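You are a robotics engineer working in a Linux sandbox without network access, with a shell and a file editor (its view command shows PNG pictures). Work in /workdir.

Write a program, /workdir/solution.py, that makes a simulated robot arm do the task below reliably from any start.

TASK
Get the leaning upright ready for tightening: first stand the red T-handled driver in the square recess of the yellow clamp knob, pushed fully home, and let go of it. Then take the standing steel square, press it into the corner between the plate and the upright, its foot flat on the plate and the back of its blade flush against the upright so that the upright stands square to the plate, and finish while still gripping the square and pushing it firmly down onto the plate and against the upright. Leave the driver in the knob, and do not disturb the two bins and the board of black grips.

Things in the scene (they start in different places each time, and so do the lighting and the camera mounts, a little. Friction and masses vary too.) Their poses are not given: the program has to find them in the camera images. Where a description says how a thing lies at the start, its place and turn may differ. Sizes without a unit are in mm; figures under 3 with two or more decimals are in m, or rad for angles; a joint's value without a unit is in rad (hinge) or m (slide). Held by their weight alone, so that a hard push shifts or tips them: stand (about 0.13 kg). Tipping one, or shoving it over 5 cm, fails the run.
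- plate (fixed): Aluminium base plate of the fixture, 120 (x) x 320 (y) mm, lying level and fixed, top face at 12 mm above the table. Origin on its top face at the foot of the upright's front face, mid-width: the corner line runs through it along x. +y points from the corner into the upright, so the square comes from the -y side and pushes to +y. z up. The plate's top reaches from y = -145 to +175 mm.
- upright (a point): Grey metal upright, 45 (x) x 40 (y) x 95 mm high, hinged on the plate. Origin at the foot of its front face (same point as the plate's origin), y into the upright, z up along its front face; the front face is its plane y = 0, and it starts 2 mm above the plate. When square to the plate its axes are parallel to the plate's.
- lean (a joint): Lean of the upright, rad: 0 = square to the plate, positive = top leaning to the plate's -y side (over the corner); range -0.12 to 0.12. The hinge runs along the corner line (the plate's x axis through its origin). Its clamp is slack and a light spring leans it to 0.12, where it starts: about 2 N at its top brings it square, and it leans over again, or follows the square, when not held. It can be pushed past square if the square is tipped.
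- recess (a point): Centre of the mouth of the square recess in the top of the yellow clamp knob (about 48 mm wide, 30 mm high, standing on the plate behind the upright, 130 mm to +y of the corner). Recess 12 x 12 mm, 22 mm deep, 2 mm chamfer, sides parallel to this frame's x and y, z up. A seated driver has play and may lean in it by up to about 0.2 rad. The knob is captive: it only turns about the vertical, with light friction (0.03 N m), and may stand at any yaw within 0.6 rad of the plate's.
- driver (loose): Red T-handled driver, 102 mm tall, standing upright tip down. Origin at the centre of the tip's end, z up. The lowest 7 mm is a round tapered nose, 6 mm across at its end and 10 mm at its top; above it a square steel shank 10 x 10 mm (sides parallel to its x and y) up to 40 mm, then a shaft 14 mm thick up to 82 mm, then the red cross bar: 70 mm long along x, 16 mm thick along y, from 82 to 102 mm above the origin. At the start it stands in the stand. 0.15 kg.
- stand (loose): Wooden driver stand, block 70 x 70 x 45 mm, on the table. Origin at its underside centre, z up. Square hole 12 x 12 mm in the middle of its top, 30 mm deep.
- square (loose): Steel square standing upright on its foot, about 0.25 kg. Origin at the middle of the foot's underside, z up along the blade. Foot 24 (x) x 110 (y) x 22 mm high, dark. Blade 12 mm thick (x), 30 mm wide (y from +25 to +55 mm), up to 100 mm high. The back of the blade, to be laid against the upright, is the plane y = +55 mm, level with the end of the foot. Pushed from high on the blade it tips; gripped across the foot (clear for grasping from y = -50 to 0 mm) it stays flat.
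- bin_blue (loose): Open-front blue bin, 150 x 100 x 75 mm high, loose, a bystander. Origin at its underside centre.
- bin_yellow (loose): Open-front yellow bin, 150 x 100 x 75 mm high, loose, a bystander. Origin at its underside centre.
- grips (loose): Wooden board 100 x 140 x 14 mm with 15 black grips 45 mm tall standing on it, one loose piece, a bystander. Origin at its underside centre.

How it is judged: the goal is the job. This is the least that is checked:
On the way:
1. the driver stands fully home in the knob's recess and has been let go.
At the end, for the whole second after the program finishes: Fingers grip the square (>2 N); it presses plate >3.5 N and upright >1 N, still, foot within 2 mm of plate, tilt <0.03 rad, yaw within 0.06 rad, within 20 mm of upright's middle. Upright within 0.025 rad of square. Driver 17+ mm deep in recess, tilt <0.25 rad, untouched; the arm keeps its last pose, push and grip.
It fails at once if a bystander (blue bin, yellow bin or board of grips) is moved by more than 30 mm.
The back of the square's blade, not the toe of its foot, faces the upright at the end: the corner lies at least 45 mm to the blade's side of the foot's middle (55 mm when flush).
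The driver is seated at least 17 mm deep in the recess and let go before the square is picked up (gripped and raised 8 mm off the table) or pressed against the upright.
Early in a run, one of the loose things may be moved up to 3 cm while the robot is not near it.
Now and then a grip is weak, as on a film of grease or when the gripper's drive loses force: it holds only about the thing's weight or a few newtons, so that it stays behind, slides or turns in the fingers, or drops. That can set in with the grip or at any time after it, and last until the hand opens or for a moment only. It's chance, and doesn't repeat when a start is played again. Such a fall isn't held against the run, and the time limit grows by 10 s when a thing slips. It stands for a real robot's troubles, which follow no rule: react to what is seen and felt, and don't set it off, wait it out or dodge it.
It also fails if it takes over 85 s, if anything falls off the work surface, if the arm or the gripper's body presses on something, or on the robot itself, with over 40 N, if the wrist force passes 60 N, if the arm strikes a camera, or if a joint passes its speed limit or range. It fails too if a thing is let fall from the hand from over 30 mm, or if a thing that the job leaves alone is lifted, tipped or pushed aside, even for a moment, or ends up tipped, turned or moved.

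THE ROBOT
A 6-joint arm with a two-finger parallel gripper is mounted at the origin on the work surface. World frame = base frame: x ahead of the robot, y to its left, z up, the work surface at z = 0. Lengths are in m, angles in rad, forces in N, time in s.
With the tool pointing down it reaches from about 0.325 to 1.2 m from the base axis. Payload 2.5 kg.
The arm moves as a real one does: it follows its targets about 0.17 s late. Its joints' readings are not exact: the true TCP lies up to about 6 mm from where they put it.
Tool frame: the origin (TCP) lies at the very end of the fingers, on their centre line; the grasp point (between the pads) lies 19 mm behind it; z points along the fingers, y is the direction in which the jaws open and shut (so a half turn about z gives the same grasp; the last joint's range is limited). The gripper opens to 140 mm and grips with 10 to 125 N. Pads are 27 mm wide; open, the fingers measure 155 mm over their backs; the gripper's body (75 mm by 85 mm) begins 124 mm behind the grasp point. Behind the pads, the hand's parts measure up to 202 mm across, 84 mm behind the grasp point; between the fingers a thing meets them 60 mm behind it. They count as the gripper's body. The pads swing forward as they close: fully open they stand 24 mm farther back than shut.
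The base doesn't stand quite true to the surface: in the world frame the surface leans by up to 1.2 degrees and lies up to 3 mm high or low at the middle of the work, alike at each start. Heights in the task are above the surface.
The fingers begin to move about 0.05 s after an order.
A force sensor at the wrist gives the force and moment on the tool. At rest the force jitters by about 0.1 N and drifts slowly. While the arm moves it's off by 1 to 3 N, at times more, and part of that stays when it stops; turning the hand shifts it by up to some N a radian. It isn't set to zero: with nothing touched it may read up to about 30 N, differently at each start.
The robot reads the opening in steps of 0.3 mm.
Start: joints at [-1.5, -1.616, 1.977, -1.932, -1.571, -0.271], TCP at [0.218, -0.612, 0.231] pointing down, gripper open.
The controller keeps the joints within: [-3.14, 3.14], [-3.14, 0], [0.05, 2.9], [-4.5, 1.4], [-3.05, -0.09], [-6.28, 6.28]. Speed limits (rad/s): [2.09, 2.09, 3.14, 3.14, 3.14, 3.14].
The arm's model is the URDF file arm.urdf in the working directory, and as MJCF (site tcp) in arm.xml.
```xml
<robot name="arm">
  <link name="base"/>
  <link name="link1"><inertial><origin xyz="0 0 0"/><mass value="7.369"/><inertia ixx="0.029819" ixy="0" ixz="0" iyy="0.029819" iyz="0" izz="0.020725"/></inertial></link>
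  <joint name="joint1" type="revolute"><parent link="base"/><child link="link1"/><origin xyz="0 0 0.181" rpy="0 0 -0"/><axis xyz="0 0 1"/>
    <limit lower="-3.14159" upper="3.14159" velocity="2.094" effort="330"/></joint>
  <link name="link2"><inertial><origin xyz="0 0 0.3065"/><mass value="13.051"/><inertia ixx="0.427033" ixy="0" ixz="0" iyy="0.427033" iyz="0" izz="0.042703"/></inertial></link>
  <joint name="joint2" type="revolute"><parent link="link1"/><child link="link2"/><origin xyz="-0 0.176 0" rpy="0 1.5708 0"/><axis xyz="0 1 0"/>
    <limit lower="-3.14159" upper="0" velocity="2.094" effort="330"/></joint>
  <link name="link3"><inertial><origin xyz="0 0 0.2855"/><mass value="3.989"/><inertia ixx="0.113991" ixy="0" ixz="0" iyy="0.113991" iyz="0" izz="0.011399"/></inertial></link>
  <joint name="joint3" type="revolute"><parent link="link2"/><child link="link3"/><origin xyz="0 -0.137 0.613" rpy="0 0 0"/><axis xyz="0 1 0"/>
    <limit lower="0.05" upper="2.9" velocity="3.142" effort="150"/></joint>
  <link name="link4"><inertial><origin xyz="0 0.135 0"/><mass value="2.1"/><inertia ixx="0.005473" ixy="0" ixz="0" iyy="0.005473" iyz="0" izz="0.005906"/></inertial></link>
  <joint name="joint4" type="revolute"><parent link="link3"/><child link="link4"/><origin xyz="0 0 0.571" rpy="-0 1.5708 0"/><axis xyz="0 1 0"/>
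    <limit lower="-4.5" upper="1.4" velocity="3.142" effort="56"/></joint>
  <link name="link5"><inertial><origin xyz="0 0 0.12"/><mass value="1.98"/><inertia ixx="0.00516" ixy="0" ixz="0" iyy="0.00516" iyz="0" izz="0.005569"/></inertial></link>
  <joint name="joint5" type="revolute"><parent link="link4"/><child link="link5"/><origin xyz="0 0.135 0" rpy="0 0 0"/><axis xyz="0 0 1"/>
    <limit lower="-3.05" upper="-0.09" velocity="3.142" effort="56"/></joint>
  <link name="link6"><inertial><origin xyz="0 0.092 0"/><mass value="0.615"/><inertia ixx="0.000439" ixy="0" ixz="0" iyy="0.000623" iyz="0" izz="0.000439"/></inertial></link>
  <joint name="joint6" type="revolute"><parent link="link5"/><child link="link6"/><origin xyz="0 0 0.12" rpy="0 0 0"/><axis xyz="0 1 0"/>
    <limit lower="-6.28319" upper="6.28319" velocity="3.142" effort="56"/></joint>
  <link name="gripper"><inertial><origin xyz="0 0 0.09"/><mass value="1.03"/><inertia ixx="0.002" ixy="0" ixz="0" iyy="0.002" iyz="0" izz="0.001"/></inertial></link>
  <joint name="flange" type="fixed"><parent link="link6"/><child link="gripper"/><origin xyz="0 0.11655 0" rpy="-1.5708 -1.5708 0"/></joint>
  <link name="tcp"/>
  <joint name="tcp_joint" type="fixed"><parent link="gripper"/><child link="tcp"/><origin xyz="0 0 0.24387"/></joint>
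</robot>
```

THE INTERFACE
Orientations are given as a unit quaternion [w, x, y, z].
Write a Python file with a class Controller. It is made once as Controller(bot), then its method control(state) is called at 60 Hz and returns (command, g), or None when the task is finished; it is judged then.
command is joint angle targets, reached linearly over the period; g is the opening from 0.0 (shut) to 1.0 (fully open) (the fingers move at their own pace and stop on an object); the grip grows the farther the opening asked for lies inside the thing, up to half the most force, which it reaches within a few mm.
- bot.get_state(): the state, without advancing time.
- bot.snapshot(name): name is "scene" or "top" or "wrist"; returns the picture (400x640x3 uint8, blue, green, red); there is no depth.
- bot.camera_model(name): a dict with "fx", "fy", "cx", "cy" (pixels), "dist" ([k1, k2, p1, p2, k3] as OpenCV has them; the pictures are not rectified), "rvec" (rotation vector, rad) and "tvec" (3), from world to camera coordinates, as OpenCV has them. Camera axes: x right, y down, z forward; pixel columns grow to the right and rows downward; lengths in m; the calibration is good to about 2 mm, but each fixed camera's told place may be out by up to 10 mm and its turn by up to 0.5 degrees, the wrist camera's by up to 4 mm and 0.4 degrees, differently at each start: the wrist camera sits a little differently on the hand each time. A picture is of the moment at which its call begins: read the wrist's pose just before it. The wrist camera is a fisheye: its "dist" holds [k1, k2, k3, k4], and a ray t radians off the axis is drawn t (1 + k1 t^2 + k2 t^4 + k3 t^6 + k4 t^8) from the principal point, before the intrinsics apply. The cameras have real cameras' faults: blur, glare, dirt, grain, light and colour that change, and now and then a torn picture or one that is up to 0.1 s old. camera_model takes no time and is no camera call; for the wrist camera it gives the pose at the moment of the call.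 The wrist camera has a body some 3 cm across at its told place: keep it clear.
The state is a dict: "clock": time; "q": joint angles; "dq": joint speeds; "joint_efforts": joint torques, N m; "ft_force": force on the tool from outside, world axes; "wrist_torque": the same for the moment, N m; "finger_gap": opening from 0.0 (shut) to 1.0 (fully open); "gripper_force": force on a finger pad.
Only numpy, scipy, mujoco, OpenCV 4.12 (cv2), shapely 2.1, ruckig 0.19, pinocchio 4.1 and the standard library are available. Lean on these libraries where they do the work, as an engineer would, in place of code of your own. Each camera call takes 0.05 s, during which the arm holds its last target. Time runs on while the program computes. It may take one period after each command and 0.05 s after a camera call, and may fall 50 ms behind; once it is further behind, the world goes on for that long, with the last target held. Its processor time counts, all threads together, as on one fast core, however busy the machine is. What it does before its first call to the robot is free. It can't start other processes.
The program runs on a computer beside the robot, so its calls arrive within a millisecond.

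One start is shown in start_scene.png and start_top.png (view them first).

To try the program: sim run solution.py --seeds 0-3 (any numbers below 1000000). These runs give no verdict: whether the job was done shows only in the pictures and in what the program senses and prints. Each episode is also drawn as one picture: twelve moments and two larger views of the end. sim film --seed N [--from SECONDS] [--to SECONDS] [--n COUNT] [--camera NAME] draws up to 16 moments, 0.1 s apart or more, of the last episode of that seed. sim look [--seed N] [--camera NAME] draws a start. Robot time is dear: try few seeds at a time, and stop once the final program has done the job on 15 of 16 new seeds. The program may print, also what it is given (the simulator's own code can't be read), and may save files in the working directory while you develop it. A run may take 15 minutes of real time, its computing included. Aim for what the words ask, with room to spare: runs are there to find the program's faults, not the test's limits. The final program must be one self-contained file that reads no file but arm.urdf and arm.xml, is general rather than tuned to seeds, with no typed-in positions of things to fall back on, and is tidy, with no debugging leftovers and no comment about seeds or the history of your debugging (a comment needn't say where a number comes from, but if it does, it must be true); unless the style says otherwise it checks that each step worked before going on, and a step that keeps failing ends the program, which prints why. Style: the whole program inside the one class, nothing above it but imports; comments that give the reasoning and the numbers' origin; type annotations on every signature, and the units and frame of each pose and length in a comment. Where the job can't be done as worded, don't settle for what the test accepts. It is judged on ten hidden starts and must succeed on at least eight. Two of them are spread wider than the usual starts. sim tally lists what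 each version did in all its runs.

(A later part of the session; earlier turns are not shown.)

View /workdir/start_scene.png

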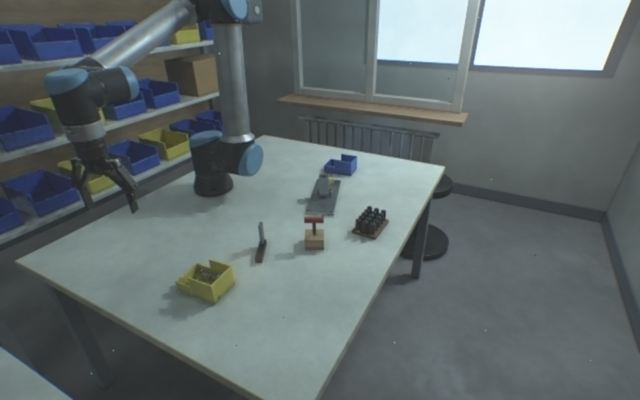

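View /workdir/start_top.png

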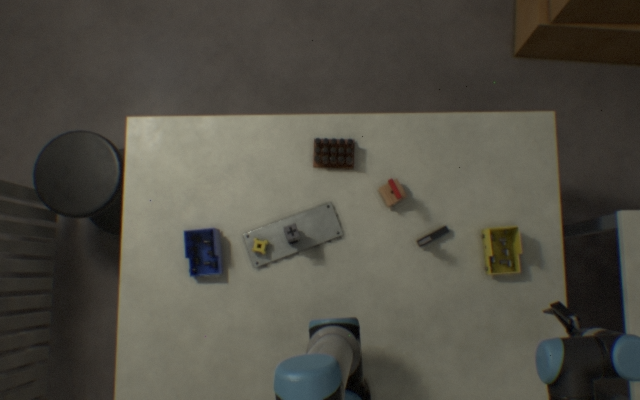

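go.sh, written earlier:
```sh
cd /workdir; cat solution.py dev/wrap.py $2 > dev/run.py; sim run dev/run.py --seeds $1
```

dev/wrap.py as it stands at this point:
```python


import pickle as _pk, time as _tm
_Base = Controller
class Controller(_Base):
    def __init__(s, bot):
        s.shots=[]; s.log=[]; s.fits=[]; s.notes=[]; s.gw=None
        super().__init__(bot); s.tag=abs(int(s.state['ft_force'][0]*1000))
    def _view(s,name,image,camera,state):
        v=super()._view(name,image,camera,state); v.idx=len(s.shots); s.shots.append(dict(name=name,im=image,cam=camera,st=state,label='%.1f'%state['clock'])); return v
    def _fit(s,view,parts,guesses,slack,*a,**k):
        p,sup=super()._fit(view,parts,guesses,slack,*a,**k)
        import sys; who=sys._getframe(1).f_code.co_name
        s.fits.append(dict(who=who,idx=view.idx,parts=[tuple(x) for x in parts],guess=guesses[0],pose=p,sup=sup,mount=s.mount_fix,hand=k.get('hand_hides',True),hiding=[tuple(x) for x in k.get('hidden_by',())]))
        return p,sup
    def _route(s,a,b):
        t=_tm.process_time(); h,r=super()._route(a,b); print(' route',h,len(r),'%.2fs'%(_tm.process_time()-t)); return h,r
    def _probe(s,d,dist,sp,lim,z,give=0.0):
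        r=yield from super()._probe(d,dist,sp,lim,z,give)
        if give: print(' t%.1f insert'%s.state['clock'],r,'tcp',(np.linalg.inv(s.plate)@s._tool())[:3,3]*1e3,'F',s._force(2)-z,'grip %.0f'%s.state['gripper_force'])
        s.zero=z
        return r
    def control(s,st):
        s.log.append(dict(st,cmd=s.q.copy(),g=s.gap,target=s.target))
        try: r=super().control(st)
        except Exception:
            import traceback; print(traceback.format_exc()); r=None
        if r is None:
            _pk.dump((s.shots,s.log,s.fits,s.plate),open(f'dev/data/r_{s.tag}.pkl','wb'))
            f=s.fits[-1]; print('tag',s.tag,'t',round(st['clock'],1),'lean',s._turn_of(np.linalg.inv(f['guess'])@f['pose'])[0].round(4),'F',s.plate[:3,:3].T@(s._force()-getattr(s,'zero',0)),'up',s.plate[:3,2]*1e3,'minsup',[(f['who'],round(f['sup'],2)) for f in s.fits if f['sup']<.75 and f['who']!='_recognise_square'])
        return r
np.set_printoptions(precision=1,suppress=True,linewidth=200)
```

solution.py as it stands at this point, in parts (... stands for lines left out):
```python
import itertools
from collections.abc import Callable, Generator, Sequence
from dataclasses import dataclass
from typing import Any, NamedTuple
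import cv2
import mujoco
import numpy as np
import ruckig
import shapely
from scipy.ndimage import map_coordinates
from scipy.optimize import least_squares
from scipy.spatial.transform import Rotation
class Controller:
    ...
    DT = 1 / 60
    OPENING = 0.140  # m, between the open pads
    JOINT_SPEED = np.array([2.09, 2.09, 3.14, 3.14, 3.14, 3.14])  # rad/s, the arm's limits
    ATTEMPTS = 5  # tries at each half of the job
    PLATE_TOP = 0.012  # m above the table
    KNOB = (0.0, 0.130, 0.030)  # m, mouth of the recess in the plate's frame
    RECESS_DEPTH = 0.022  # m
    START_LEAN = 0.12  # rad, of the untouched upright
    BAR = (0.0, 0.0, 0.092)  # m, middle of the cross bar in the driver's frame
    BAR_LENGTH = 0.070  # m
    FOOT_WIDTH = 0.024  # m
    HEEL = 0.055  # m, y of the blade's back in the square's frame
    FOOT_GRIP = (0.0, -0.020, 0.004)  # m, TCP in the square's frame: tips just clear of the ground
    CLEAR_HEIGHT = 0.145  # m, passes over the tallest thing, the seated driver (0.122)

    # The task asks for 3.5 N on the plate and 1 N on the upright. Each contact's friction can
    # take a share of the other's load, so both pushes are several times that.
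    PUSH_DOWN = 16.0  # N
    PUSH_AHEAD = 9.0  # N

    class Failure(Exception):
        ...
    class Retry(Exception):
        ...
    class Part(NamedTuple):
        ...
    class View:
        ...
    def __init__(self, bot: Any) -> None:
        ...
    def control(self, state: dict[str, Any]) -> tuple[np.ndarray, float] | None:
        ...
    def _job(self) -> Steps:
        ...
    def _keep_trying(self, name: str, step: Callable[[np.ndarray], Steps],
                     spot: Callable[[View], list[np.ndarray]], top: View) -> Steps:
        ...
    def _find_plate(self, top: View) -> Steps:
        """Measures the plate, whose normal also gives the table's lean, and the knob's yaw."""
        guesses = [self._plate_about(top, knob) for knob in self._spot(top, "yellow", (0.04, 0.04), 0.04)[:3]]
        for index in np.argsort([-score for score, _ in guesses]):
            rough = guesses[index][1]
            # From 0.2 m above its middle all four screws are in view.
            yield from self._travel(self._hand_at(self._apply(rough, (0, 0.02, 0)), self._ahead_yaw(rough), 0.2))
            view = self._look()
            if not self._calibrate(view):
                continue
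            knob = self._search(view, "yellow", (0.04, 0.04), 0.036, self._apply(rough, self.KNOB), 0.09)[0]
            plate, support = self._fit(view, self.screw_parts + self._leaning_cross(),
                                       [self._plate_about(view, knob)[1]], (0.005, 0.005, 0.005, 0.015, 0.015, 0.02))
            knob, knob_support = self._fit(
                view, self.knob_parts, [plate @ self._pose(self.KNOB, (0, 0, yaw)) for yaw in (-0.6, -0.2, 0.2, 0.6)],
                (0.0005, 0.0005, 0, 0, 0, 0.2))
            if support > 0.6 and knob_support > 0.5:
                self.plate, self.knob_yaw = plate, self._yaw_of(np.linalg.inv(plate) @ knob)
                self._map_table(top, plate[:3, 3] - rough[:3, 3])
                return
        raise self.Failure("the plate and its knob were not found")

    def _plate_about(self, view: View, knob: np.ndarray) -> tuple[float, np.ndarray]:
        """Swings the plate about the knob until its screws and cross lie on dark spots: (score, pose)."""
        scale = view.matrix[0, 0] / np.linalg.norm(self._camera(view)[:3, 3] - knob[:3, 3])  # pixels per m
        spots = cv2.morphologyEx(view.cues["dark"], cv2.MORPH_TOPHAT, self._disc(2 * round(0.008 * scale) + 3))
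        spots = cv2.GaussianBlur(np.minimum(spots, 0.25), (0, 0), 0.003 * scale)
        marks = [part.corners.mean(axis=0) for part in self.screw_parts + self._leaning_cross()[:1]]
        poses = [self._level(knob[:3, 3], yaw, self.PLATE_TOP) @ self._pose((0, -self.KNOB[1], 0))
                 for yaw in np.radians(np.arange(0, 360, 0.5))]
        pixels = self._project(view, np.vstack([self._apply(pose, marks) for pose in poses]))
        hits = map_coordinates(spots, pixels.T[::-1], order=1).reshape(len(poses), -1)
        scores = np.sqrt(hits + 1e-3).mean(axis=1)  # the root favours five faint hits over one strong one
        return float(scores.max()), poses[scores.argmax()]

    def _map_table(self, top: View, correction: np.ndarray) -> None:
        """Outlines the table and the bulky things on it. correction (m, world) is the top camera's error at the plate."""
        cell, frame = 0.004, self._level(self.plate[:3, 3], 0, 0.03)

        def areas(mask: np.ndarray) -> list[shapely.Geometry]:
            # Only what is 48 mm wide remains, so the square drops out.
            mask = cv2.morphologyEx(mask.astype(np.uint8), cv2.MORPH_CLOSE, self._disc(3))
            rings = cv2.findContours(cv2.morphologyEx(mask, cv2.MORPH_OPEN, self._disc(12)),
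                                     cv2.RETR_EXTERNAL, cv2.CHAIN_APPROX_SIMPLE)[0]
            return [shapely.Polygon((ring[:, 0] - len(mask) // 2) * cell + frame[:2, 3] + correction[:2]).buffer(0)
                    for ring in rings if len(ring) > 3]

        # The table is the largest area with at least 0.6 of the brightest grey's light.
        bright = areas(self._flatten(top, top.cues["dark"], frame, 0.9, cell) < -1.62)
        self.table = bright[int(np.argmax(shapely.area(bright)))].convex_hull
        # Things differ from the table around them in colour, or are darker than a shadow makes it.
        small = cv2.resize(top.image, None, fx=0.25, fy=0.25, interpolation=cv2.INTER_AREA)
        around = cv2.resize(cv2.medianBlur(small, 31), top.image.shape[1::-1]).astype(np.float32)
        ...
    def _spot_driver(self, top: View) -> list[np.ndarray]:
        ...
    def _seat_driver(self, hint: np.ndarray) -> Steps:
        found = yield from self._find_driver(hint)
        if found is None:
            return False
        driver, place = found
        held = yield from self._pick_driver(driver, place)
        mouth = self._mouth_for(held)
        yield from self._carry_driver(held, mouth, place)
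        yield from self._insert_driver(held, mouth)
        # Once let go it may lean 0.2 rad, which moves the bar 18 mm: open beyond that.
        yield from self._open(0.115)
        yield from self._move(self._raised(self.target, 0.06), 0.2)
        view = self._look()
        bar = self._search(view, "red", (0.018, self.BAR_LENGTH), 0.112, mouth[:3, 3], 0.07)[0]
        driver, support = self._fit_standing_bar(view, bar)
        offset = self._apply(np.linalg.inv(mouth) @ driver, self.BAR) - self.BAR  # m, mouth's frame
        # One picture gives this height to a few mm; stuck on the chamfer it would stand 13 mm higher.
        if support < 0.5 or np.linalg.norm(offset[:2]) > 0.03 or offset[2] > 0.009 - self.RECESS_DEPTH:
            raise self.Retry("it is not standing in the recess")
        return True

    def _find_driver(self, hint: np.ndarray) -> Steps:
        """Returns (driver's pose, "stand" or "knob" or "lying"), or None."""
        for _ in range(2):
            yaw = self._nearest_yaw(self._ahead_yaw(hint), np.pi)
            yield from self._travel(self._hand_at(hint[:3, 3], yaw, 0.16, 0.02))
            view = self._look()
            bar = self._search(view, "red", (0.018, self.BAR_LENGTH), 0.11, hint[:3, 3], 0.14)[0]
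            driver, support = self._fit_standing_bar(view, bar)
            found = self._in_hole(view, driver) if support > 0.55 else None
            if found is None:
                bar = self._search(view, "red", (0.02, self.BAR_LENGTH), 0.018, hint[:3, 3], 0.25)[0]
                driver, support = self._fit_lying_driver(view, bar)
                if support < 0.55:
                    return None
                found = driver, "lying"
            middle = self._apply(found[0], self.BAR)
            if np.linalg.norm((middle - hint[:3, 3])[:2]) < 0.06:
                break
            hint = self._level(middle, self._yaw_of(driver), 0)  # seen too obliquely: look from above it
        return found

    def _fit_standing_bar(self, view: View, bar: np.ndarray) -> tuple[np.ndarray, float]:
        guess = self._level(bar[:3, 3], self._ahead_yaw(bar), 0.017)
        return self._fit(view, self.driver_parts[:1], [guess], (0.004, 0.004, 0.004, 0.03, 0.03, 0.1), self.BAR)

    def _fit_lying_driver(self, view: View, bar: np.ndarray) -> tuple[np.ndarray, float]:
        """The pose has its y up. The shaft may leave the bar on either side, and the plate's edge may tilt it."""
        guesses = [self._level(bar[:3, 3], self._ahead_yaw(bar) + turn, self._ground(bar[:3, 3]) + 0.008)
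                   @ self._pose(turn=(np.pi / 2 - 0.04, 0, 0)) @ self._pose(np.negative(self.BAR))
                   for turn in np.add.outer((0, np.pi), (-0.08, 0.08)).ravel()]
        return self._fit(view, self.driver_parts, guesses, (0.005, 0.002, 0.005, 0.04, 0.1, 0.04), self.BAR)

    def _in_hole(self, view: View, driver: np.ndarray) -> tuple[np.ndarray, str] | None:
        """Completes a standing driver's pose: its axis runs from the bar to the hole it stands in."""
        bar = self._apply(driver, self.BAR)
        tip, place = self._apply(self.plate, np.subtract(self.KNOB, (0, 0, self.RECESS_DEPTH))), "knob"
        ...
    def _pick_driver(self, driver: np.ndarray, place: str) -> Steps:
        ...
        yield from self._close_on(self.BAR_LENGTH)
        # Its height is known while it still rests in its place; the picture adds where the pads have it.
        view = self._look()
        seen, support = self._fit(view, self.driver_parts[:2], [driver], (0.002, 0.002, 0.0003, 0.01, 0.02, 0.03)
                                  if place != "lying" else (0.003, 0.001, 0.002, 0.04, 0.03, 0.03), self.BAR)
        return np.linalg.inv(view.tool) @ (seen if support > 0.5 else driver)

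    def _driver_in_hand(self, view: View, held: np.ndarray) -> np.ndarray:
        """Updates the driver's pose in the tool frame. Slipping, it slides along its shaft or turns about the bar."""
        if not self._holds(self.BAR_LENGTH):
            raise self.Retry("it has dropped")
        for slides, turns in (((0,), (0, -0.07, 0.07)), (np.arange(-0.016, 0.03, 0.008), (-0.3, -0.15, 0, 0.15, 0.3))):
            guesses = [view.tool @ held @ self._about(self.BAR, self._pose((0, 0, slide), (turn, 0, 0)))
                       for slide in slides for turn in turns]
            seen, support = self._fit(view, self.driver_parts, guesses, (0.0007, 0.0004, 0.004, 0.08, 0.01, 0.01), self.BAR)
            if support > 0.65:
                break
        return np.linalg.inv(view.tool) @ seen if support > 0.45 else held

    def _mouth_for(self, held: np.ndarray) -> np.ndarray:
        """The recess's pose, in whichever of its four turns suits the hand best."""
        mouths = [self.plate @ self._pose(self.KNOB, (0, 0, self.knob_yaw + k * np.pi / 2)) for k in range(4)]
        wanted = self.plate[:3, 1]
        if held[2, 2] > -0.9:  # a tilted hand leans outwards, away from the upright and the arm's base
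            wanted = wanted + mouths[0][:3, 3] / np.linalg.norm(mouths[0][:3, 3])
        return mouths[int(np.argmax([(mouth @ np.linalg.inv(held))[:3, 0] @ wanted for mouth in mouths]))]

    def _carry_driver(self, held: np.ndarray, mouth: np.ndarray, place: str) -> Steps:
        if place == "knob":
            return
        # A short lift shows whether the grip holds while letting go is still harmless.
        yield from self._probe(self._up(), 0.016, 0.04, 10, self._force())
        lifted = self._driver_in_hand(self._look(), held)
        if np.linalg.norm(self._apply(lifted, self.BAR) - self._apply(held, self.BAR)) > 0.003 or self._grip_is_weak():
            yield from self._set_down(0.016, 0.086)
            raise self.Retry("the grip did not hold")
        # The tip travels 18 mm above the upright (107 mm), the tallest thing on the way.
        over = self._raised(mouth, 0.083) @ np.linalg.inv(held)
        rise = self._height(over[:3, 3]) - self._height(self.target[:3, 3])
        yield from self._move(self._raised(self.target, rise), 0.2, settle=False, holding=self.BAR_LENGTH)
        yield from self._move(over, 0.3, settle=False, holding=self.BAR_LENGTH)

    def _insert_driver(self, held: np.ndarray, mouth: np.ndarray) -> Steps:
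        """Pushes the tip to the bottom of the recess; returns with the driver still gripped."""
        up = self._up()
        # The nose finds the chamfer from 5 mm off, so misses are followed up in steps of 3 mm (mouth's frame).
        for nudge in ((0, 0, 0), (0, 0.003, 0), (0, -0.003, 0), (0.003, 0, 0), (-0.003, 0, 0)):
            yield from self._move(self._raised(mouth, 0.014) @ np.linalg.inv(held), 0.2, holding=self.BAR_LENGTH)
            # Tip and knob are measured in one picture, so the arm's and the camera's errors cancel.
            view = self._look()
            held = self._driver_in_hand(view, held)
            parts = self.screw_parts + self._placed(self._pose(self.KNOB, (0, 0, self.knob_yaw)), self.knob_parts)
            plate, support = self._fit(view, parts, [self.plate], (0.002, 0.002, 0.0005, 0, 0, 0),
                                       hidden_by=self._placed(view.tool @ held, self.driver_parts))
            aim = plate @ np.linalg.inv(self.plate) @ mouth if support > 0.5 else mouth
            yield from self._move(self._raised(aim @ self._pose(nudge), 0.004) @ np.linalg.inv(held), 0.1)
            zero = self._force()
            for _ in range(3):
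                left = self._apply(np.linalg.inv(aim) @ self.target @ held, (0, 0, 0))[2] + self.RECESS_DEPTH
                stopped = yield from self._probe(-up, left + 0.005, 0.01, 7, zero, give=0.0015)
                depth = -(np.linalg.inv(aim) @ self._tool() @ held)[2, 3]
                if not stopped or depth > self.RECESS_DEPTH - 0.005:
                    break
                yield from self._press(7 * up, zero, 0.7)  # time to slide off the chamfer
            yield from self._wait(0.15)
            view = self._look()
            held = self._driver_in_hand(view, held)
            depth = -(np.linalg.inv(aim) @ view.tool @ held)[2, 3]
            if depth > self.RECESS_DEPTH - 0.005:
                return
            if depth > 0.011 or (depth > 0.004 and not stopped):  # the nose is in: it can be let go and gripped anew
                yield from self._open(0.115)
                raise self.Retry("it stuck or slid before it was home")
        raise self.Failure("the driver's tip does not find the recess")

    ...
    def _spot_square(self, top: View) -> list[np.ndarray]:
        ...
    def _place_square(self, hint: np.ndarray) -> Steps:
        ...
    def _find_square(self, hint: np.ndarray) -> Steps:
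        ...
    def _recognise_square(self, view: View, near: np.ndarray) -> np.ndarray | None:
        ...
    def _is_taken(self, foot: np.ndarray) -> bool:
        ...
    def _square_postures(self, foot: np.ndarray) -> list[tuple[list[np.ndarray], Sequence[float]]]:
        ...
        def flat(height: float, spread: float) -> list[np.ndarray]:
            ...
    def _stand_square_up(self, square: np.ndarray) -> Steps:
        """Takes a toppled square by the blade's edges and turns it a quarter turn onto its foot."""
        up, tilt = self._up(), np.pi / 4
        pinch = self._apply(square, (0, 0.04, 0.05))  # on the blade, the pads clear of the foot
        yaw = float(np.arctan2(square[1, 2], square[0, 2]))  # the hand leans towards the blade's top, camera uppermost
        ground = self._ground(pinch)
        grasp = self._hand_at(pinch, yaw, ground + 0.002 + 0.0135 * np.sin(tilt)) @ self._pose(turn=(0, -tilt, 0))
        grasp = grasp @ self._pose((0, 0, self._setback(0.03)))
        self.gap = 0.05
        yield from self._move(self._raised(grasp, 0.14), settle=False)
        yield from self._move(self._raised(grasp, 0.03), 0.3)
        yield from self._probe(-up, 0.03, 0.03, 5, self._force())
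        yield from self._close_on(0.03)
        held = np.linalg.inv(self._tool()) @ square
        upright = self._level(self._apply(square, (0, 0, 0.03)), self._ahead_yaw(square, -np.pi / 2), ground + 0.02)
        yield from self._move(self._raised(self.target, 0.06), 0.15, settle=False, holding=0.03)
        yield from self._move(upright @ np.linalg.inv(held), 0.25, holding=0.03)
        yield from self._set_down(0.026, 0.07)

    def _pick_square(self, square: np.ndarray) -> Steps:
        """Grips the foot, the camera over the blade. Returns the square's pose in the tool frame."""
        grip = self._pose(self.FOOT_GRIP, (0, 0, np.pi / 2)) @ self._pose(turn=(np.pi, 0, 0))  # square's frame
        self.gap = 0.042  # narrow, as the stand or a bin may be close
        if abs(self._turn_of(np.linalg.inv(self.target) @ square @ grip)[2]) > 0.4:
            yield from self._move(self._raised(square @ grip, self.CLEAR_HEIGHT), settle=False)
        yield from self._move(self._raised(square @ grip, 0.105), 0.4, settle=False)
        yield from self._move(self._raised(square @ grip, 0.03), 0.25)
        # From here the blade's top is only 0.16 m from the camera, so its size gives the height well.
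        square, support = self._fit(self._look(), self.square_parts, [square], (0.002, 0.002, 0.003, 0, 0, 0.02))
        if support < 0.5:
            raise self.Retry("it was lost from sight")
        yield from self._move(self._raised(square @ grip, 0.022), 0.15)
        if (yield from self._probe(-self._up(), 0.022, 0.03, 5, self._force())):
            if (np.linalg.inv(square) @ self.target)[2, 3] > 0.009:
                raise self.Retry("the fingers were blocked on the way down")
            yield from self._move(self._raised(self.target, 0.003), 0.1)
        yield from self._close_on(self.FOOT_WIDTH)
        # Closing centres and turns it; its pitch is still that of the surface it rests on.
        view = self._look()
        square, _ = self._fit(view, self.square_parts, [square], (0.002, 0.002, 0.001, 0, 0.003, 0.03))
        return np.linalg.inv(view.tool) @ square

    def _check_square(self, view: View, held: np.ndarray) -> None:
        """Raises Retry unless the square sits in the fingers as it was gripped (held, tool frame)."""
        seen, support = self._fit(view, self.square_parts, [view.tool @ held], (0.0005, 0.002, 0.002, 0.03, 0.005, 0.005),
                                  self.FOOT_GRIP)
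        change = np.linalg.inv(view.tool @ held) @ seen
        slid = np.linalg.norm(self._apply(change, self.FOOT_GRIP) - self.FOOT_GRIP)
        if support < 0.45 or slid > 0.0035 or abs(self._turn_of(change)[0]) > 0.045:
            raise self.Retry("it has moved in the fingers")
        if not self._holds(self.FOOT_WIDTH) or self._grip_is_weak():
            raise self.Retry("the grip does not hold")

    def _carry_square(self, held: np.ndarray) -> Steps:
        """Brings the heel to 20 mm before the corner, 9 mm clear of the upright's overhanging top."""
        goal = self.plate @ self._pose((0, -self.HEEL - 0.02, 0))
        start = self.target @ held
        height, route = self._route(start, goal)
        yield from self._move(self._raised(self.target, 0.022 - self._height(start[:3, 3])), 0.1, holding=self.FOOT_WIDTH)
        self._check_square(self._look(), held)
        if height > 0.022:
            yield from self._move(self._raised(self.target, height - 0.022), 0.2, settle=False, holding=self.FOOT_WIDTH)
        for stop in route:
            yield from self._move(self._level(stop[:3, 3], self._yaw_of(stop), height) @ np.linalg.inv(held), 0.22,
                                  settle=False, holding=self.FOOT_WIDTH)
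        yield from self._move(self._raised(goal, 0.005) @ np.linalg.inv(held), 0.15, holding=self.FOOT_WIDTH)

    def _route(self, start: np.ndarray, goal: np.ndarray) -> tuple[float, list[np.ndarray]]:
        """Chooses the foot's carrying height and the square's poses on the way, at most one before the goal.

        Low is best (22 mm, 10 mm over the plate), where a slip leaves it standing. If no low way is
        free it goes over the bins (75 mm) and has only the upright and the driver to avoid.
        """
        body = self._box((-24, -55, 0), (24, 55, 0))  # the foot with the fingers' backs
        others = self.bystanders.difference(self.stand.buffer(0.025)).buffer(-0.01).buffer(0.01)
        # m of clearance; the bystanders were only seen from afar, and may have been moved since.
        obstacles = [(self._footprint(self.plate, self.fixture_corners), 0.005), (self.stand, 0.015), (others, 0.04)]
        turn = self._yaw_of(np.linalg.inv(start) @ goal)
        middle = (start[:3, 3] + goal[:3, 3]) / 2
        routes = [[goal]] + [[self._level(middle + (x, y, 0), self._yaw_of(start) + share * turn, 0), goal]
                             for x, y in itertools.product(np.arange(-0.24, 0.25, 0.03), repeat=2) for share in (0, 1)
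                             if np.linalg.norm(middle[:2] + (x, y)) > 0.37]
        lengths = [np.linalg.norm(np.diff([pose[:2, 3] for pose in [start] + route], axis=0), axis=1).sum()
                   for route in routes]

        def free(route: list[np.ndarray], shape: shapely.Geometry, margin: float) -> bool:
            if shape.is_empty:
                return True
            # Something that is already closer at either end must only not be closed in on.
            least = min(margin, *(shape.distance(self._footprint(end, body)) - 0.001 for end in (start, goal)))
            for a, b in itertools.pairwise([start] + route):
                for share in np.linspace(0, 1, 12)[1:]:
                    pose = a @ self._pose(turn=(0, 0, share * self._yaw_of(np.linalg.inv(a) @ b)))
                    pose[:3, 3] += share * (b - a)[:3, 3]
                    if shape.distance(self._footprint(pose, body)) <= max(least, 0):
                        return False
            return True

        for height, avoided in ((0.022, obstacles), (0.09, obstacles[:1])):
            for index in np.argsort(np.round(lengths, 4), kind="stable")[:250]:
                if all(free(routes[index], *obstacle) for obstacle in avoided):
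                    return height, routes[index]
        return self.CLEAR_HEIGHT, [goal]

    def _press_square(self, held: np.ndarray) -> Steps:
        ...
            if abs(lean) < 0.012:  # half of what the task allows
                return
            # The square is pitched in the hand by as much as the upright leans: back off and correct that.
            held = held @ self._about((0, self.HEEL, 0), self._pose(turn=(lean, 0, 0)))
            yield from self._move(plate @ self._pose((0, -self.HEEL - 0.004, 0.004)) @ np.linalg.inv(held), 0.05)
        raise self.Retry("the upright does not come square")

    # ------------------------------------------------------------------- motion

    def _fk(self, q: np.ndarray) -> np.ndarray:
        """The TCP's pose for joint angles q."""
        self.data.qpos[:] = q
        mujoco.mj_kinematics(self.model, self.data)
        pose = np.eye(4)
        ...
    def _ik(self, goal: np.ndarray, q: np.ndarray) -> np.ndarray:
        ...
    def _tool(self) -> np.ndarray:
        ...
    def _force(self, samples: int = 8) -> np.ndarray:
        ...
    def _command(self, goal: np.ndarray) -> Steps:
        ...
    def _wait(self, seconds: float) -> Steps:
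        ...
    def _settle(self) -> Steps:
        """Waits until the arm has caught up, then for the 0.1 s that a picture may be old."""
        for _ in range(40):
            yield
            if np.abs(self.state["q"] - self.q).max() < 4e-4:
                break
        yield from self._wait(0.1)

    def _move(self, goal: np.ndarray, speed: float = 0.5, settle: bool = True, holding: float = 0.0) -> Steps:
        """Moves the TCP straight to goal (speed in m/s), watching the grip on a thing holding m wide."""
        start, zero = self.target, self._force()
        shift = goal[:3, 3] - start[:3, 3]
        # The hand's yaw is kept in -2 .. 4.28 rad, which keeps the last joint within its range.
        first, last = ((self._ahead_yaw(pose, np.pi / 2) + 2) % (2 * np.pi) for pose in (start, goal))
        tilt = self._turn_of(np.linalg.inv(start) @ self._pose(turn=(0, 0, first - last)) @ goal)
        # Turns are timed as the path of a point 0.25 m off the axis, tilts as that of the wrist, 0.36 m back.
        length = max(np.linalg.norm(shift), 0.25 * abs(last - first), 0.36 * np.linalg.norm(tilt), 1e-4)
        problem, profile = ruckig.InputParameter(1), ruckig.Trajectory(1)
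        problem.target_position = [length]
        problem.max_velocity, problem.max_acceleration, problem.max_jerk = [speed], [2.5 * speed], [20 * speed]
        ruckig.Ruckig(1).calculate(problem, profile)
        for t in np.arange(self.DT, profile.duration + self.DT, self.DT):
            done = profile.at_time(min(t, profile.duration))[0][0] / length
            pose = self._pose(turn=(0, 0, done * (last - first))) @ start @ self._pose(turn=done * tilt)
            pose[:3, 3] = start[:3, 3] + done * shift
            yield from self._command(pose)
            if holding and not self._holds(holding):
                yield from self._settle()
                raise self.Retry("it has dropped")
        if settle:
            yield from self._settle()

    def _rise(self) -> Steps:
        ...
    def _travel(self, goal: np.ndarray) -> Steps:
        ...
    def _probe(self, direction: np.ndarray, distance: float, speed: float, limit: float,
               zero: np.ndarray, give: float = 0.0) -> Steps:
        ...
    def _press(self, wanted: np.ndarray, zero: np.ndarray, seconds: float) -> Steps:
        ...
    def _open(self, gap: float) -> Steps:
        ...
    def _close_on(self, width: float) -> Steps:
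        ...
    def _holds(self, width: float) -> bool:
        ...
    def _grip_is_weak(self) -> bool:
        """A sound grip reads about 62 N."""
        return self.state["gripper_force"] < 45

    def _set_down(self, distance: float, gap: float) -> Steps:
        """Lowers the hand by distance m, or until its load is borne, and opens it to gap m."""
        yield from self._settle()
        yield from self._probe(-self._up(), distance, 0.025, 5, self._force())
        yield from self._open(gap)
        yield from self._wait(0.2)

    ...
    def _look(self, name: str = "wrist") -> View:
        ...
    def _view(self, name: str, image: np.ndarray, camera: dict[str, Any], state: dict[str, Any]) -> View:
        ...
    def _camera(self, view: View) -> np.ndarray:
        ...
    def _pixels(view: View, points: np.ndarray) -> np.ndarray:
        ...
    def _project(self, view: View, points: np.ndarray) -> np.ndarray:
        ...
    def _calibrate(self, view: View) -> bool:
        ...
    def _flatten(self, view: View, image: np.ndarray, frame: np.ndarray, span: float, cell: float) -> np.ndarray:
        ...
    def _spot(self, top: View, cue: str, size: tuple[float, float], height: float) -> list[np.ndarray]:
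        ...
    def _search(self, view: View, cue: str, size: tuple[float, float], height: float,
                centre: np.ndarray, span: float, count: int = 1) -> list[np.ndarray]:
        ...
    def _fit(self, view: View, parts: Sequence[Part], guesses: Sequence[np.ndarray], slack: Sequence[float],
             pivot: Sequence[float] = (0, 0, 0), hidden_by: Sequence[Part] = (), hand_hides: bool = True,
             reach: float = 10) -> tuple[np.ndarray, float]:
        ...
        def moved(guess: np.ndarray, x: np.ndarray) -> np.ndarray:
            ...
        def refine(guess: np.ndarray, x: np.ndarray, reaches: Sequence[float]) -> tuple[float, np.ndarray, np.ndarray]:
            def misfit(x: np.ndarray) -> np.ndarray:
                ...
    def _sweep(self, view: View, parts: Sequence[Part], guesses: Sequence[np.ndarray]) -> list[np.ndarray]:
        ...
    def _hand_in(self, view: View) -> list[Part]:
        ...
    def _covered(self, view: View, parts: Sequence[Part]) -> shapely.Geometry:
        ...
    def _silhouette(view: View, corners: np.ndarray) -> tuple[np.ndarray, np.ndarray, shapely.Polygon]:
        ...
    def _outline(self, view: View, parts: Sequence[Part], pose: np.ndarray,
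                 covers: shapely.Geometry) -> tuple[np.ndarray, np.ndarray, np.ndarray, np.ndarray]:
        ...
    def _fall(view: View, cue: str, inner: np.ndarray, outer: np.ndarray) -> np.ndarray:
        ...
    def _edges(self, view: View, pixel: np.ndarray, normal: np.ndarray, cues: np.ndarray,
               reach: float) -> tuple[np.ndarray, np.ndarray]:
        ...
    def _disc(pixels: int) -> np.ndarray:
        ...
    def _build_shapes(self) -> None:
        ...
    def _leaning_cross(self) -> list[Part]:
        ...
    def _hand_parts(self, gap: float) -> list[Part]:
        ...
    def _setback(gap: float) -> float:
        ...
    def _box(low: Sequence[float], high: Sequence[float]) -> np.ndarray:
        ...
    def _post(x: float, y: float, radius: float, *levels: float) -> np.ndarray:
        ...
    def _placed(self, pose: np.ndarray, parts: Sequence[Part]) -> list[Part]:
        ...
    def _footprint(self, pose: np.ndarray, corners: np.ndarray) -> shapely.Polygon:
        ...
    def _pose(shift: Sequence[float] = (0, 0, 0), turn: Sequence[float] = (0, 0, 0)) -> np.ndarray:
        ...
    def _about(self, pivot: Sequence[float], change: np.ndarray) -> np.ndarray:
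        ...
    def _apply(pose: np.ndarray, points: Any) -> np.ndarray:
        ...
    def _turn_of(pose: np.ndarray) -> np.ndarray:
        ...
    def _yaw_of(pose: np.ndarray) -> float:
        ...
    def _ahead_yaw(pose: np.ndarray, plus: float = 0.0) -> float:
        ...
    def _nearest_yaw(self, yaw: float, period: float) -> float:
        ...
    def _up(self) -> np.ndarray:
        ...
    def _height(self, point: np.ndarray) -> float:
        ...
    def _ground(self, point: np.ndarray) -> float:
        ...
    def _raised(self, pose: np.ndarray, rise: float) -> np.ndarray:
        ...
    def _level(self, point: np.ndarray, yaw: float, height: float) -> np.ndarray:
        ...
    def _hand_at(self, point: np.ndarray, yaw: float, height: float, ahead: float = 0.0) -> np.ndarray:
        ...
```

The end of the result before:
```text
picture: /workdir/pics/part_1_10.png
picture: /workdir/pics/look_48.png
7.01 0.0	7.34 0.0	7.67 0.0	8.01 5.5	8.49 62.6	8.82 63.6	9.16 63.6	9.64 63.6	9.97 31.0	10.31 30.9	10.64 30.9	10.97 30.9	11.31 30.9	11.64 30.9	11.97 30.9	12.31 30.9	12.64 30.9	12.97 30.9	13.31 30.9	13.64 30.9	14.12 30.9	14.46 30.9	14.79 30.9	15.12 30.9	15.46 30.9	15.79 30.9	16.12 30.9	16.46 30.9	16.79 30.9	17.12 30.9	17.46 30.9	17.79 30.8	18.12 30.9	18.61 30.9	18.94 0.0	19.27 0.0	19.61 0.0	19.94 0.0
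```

```bash
cd /workdir; python3 - <<'E'
s=open('solution.py').read()
def rep(a,b,n=1):
    global s
    assert s.count(a)==n,(s.count(a),a); s=s.replace(a,b)
def between(a,b,new):
    global s
    i=s.index(a); j=s.index(b,i); s=s[:i]+new+s[j:]
rep('''settle: bool = True, holding: float = 0.0) -> Steps:
        """Moves the TCP straight to goal (speed in m/s), watching the grip on a thing holding m wide."""''','''settle: bool = True,
              watch: Callable[[], str] | None = None) -> Steps:
        """Moves the TCP straight to goal (speed in m/s). Stops if it hits something, or if watch names a trouble."""''')
rep('''            if holding and not self._holds(holding):
                yield from self._settle()
                raise self.Retry("it has dropped")
''','''            # Moving and turning upset the sensor by several N; 18 N is a collision. The order goes back to the arm's place.
            hit = np.linalg.norm(self._force(1) - zero) > 18
            if hit:
                self.q = np.array(self.state["q"])
                self.target = self._fk(self.q)
            trouble = "the hand or its load hit something" if hit else watch() if watch else ""
            if trouble:
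                yield from self._settle()
                raise self.Retry(trouble)
''')
s=s.replace("holding=self.BAR_LENGTH","watch=self._driver_trouble").replace("holding=self.FOOT_WIDTH","watch=self._square_trouble").replace(", holding=0.03","")
rep('''    def _driver_in_hand(''','''    def _driver_trouble(self) -> str:
        """There is nowhere to stand the driver on the way, so a weak grip is no reason to stop."""
        return "" if self._holds(self.BAR_LENGTH) else "it has dropped"

    def _driver_in_hand(''')
rep('''        if not self._holds(self.BAR_LENGTH):
            raise self.Retry("it has dropped")
        for slides''','''        if trouble := self._driver_trouble():
            raise self.Retry(trouble)
        for slides''')
rep('''        yield from self._carry_driver(held, mouth, place)
        yield from self._insert_driver(held, mouth)
''','''        try:
            if place != "knob":
                yield from self._carry_driver(held, mouth)
            yield from self._insert_driver(held, mouth)
        except self.Retry as why:
            if self._holds(self.BAR_LENGTH):  # starting again would mean letting it fall
                raise self.Failure(f"{why} while carrying the driver") from why
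            raise
''')
rep('''mouth: np.ndarray, place: str) -> Steps:
        if place == "knob":
            return
''','''mouth: np.ndarray) -> Steps:
''')
rep('''        # The tip travels 18 mm above the upright (107 mm), the tallest thing on the way.
        over = self._raised(mouth, 0.083)''','''        # The tip passes 25 mm over the upright (109 mm), as far as the bar can slide before it drops.
        over = self._raised(mouth, 0.092)''')
rep("self._raised(mouth, 0.014) @","self._raised(mouth, 0.026) @")
rep("FOOT_GRIP = (0.0, -0.020, 0.004)","FOOT_GRIP = (0.0, -0.020, 0.005)")
rep("[2, 3] > 0.009:","[2, 3] > 0.010:")
between("    def _check_square(","    def _route(",'''    def _square_trouble(self) -> str:
        if not self._holds(self.FOOT_WIDTH):
            return "it has dropped"
        return "the grip has weakened" if self._grip_is_weak() else ""

    def _check_square(self, view: View, held: np.ndarray) -> None:
        """Raises Retry unless the square sits in the fingers as it was gripped (held, tool frame)."""
        if trouble := self._square_trouble():
            raise self.Retry(trouble)
        seen, support = self._fit(view, self.square_parts, [view.tool @ held], (0.0005, 0.002, 0.002, 0.03, 0.005, 0.005),
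                                  self.FOOT_GRIP)
        change = np.linalg.inv(view.tool @ held) @ seen
        slid = np.linalg.norm(self._apply(change, self.FOOT_GRIP) - self.FOOT_GRIP)
        # Held fast, it still seems to move by up to 2 mm and 0.02 rad.
        if support < 0.45 or slid > 0.0035 or abs(self._turn_of(change)[0]) > 0.045:
            raise self.Retry("it has moved in the fingers")

    def _carry_square(self, held: np.ndarray) -> Steps:
        """Brings the heel to 20 mm before the corner, 8 mm clear of the upright's overhanging top.

        A weak grip lets the heavy blade end swing down, where it would catch on the plate's edge. So
        the grip is looked at after the lift, again just before that edge, and before coming down.
        """
        goal = self.plate @ self._pose((0, -self.HEEL - 0.02, 0))
        start = self.target @ held
        height, route = self._route(start, goal)

        def carry(place: np.ndarray, level: float, speed: float, look: bool) -> Generator[None, None, None]:
            pose = self._level(place[:3, 3], self._yaw_of(place), level) @ np.linalg.inv(held)
            yield from self._move(pose, speed, look, self._square_trouble)
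            if look:
                self._check_square(self._look(), held)

        yield from carry(start, self.LOW_CARRY, 0.1, True)
        if height > self.LOW_CARRY:
            yield from carry(start, height, 0.2, False)
        near_plate = self._footprint(self.plate, self.plate_corners).buffer(0.012)
        speed = 0.22
        for a, b in itertools.pairwise([start] + route):
            way = self._way(a, b, 40)
            over = [near_plate.intersects(self._footprint(pose, self.square_parts[0].corners)) for pose in way]
            if height == self.LOW_CARRY and any(over):
                if not over[0]:
                    yield from carry(way[over.index(True) - 1], height, speed, True)
                speed = 0.12
            yield from carry(b, height, speed, b is goal and height > self.LOW_CARRY)
        yield from carry(goal, self.PLATE_TOP + 0.006, 0.1, True)

    def _way(self, start: np.ndarray, end: np.ndarray, count: int) -> list[np.ndarray]:
        """Poses along a straight, evenly turning move between two level poses."""
        turn = self._yaw_of(np.linalg.inv(start) @ end)
        return [self._pose(share * (end - start)[:3, 3]) @ start @ self._pose(turn=(0, 0, share * turn))
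                for share in np.linspace(0, 1, count)]

''')
between("            for a, b in itertools.pairwise([start] + route):\n                for share","        for height, avoided",'''            return all(shape.distance(self._footprint(pose, body)) > max(least, 0)
                       for a, b in itertools.pairwise([start] + route) for pose in self._way(a, b, 14)[1:])

''')
rep("((0.022, obstacles),","((self.LOW_CARRY, obstacles),")
rep("Low is best (22 mm, 10 mm over the plate), where","Low is best, where")
rep('''    CLEAR_HEIGHT =''','''    LOW_CARRY = 0.022  # m, height of the carried square's foot: 10 mm over the plate
    CLEAR_HEIGHT =''')
between("        view = self._look()\n        self._check_square(view, held)\n        # The cross","    # ------------------------------------------------------------------- motion",'''        view = self._look()
        # The cross, seen now and once more when pushed up, tells the upright's lean whatever the arm's errors.
        plate, support = self._fit(view, self._leaning_cross(), [self.plate], (0.002, 0.002, 0.0005, 0, 0, 0),
                                   hidden_by=self._placed(view.tool @ held, self.square_parts))
        plate = plate if support > 0.5 else self.plate
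        zero = self._force()
        for _ in range(3):
            # The probe ends before the fingertips, 5 mm above the sole, could be taken for it.
            clearance = (np.linalg.inv(plate) @ self.target @ held)[2, 3]
            if not (yield from self._probe(-up, clearance + 0.004, 0.006, 3, zero)):
                raise self.Retry("the foot was not felt on the plate")
            yield from self._wait(0.15)
            landed = self._tool()[:3, 3] @ up
            # Off the plate, no friction masks the upright's force.
            yield from self._move(self._raised(self.target, 0.001), 0.05, False, self._square_trouble)
            to_corner = -self._apply(np.linalg.inv(plate) @ self.target @ held, (0, self.HEEL, 0))[1]
            # The upright's spring gives about 2 N, so 5 N is the heel at the hinge.
            if not (yield from self._probe(ahead, to_corner + 0.004, 0.01, 5, zero)):
                raise self.Retry("the corner was not felt")
            yield from self._press(-self.PUSH_AHEAD * ahead, zero, 0.6)
            yield from self._press(self.PUSH_DOWN * up - self.PUSH_AHEAD * ahead, zero, 3.0)
            yield from self._wait(0.3)
            view = self._look()
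            cross, support = self._fit(view, self.cross_parts, [plate @ self._pose(turn=(lean, 0, 0)) for lean in (0, -0.06, 0.06)],
                                       (0, 0, 0, 0.05, 0, 0))
            lean = self._turn_of(np.linalg.inv(plate) @ cross)[0]
            heel = self._apply(np.linalg.inv(plate) @ view.tool @ held, (0, self.HEEL, 0))  # m, plate's frame
            yield from self._wait(0.15)
            force = self._force() - zero
            if trouble := self._square_trouble():
                raise self.Retry(trouble)
            if force @ up < 0.7 * self.PUSH_DOWN or -force @ ahead < 0.7 * self.PUSH_AHEAD:
                raise self.Retry("the push did not last")
            if landed - self._tool()[:3, 3] @ up > 0.002:  # the fingertips may be bearing the load
                raise self.Retry("the fingers slid down the foot")
            if abs(heel[1]) > 0.004 or support < 0.4 or abs(lean) > 0.07:
                raise self.Retry("the blade is not seen flush in the corner")
            if abs(lean) < 0.012:  # half of what the task allows
                return
            # The square is pitched in the hand by as much as the upright leans: back off and correct that.
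            held = held @ self._about(self.FOOT_GRIP, self._pose(turn=(lean, 0, 0)))
            yield from self._move(self._raised(self._pose(-0.004 * ahead) @ self._tool(), 0.003), 0.05)
            yield from self._move(plate @ self._pose((0, -self.HEEL - 0.005, 0.004)) @ np.linalg.inv(held), 0.05)
        raise self.Retry("the upright does not come square")

''')
rep('''        """A sound grip reads about 62 N."""
        return self.state["gripper_force"] < 45''','''        """A sound grip reads 61 to 65 N, whatever its load."""
        return self.state["gripper_force"] < 56''')
rep("distance, 0.025, 5, self._force())","distance, 0.02, 5, self._force())")
# collisions are judged against a force that may start loaded
open('solution.py','w').write(s)
s=open('dev/wrap.py').read()
s=s.replace("    def _route(s,a,b):\n","    def dump(s): _pk.dump((s.shots,s.log,s.fits,s.plate),open(f'dev/data/r_{s.tag}.pkl','wb'))\n    def _rise(s):\n        if len(s.shots)>3: s.dump()\n        yield from super()._rise()\n    def _route(s,a,b):\n")
s=s.replace("s.tag=abs(int(s.state['ft_force'][0]*1000))","s.tag=abs(int(s.state['ft_force'][0]*1000)); print('tag',s.tag)")
s=s.replace("        s.log.append(","        w=st['gripper_force']<56 and len(s.log)>12 and s.log[-12]['gripper_force']>56 and st['gripper_force']>0 and s.gap<=s.log[-12]['g']\n        if w and not s.gw: print(' t%.1f weak %.0f'%(st['clock'],st['gripper_force']))\n        s.gw=w\n        s.log.append(")
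open('dev/wrap.py','w').write(s)
E
cat > dev/a8.py <<'E'
import sys,pickle,glob; sys.path.insert(0,'.')
import numpy as np,cv2,shapely
from solution import Controller
out=[]
for fn in glob.glob('dev/data/r_*.pkl'):
    shots,log,fits,plate=pickle.load(open(fn,'rb'))
    class B:
        def get_state(s): return shots[0]['st']
    c=Controller(B()); s=shots[0]; im=s['im'].copy(); top=c._view('top',s['im'],s['cam'],s['st']); rough=c._plate_about(top,c._spot(top,'yellow',(.04,.04),.04)[0])[1]; c.plate=plate
    c._map_table(top,plate[:3,3]-rough[:3,3])
    def draw(xy,col): cv2.polylines(im,[c._project(top,np.c_[xy,np.full(len(xy),.03)]).round().astype(np.int32)],True,col)
    draw(np.array(c.table.exterior.coords),(255,0,0))
    for g in shapely.get_parts(c.bystanders): draw(np.array(g.exterior.coords),(0,255,255))
    for p,col in zip(c._spot_square(top),((0,255,0),(0,0,255),(255,0,255))): draw(c._apply(p,[[.02,.06,0],[.02,-.06,0],[-.02,-.06,0],[-.02,.06,0]])[:,:2],col)
    cv2.putText(im,fn[9:],(10,20),0,.6,(255,255,255)); out.append(im)
while len(out)%3: out.append(out[0]*0)
cv2.imwrite('m.png',np.vstack([np.hstack(out[i:i+3]) for i in range(0,len(out),3)]))
E
bash dev/go.sh 10; python3 dev/a8.py
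```

View /workdir/m.png

```text
seed 10: ran (62.03 s, 2.17 s of it while the program computed)
  peaks (forces smoothed over 0.04 s; joint_speed as a share of its limit): {'wrist_N': 16.62, 'joint_speed': 0.71}
  printed:
    tag 2829
     t8.1 weak 31
    seating the driver: the grip did not hold
     t26.4 insert True tcp [  0.8 131.1  80.4] F [-3.5  1.  11.8] grip 65
    pressing the square home: the thing is not where it was expected
     route 0.022 1 0.04s
    Done: the driver is seated and the square is pressed into the corner.
    tag 2829 t 60.7 lean -0.0033 F [-0.9 -8.7 16. ] up [ -0.7 -17.2 999.9] minsup [('_in_hole', 0.74)]
seed 10 drawn, picture: /workdir/pics/film_16_10.png
1 run
```

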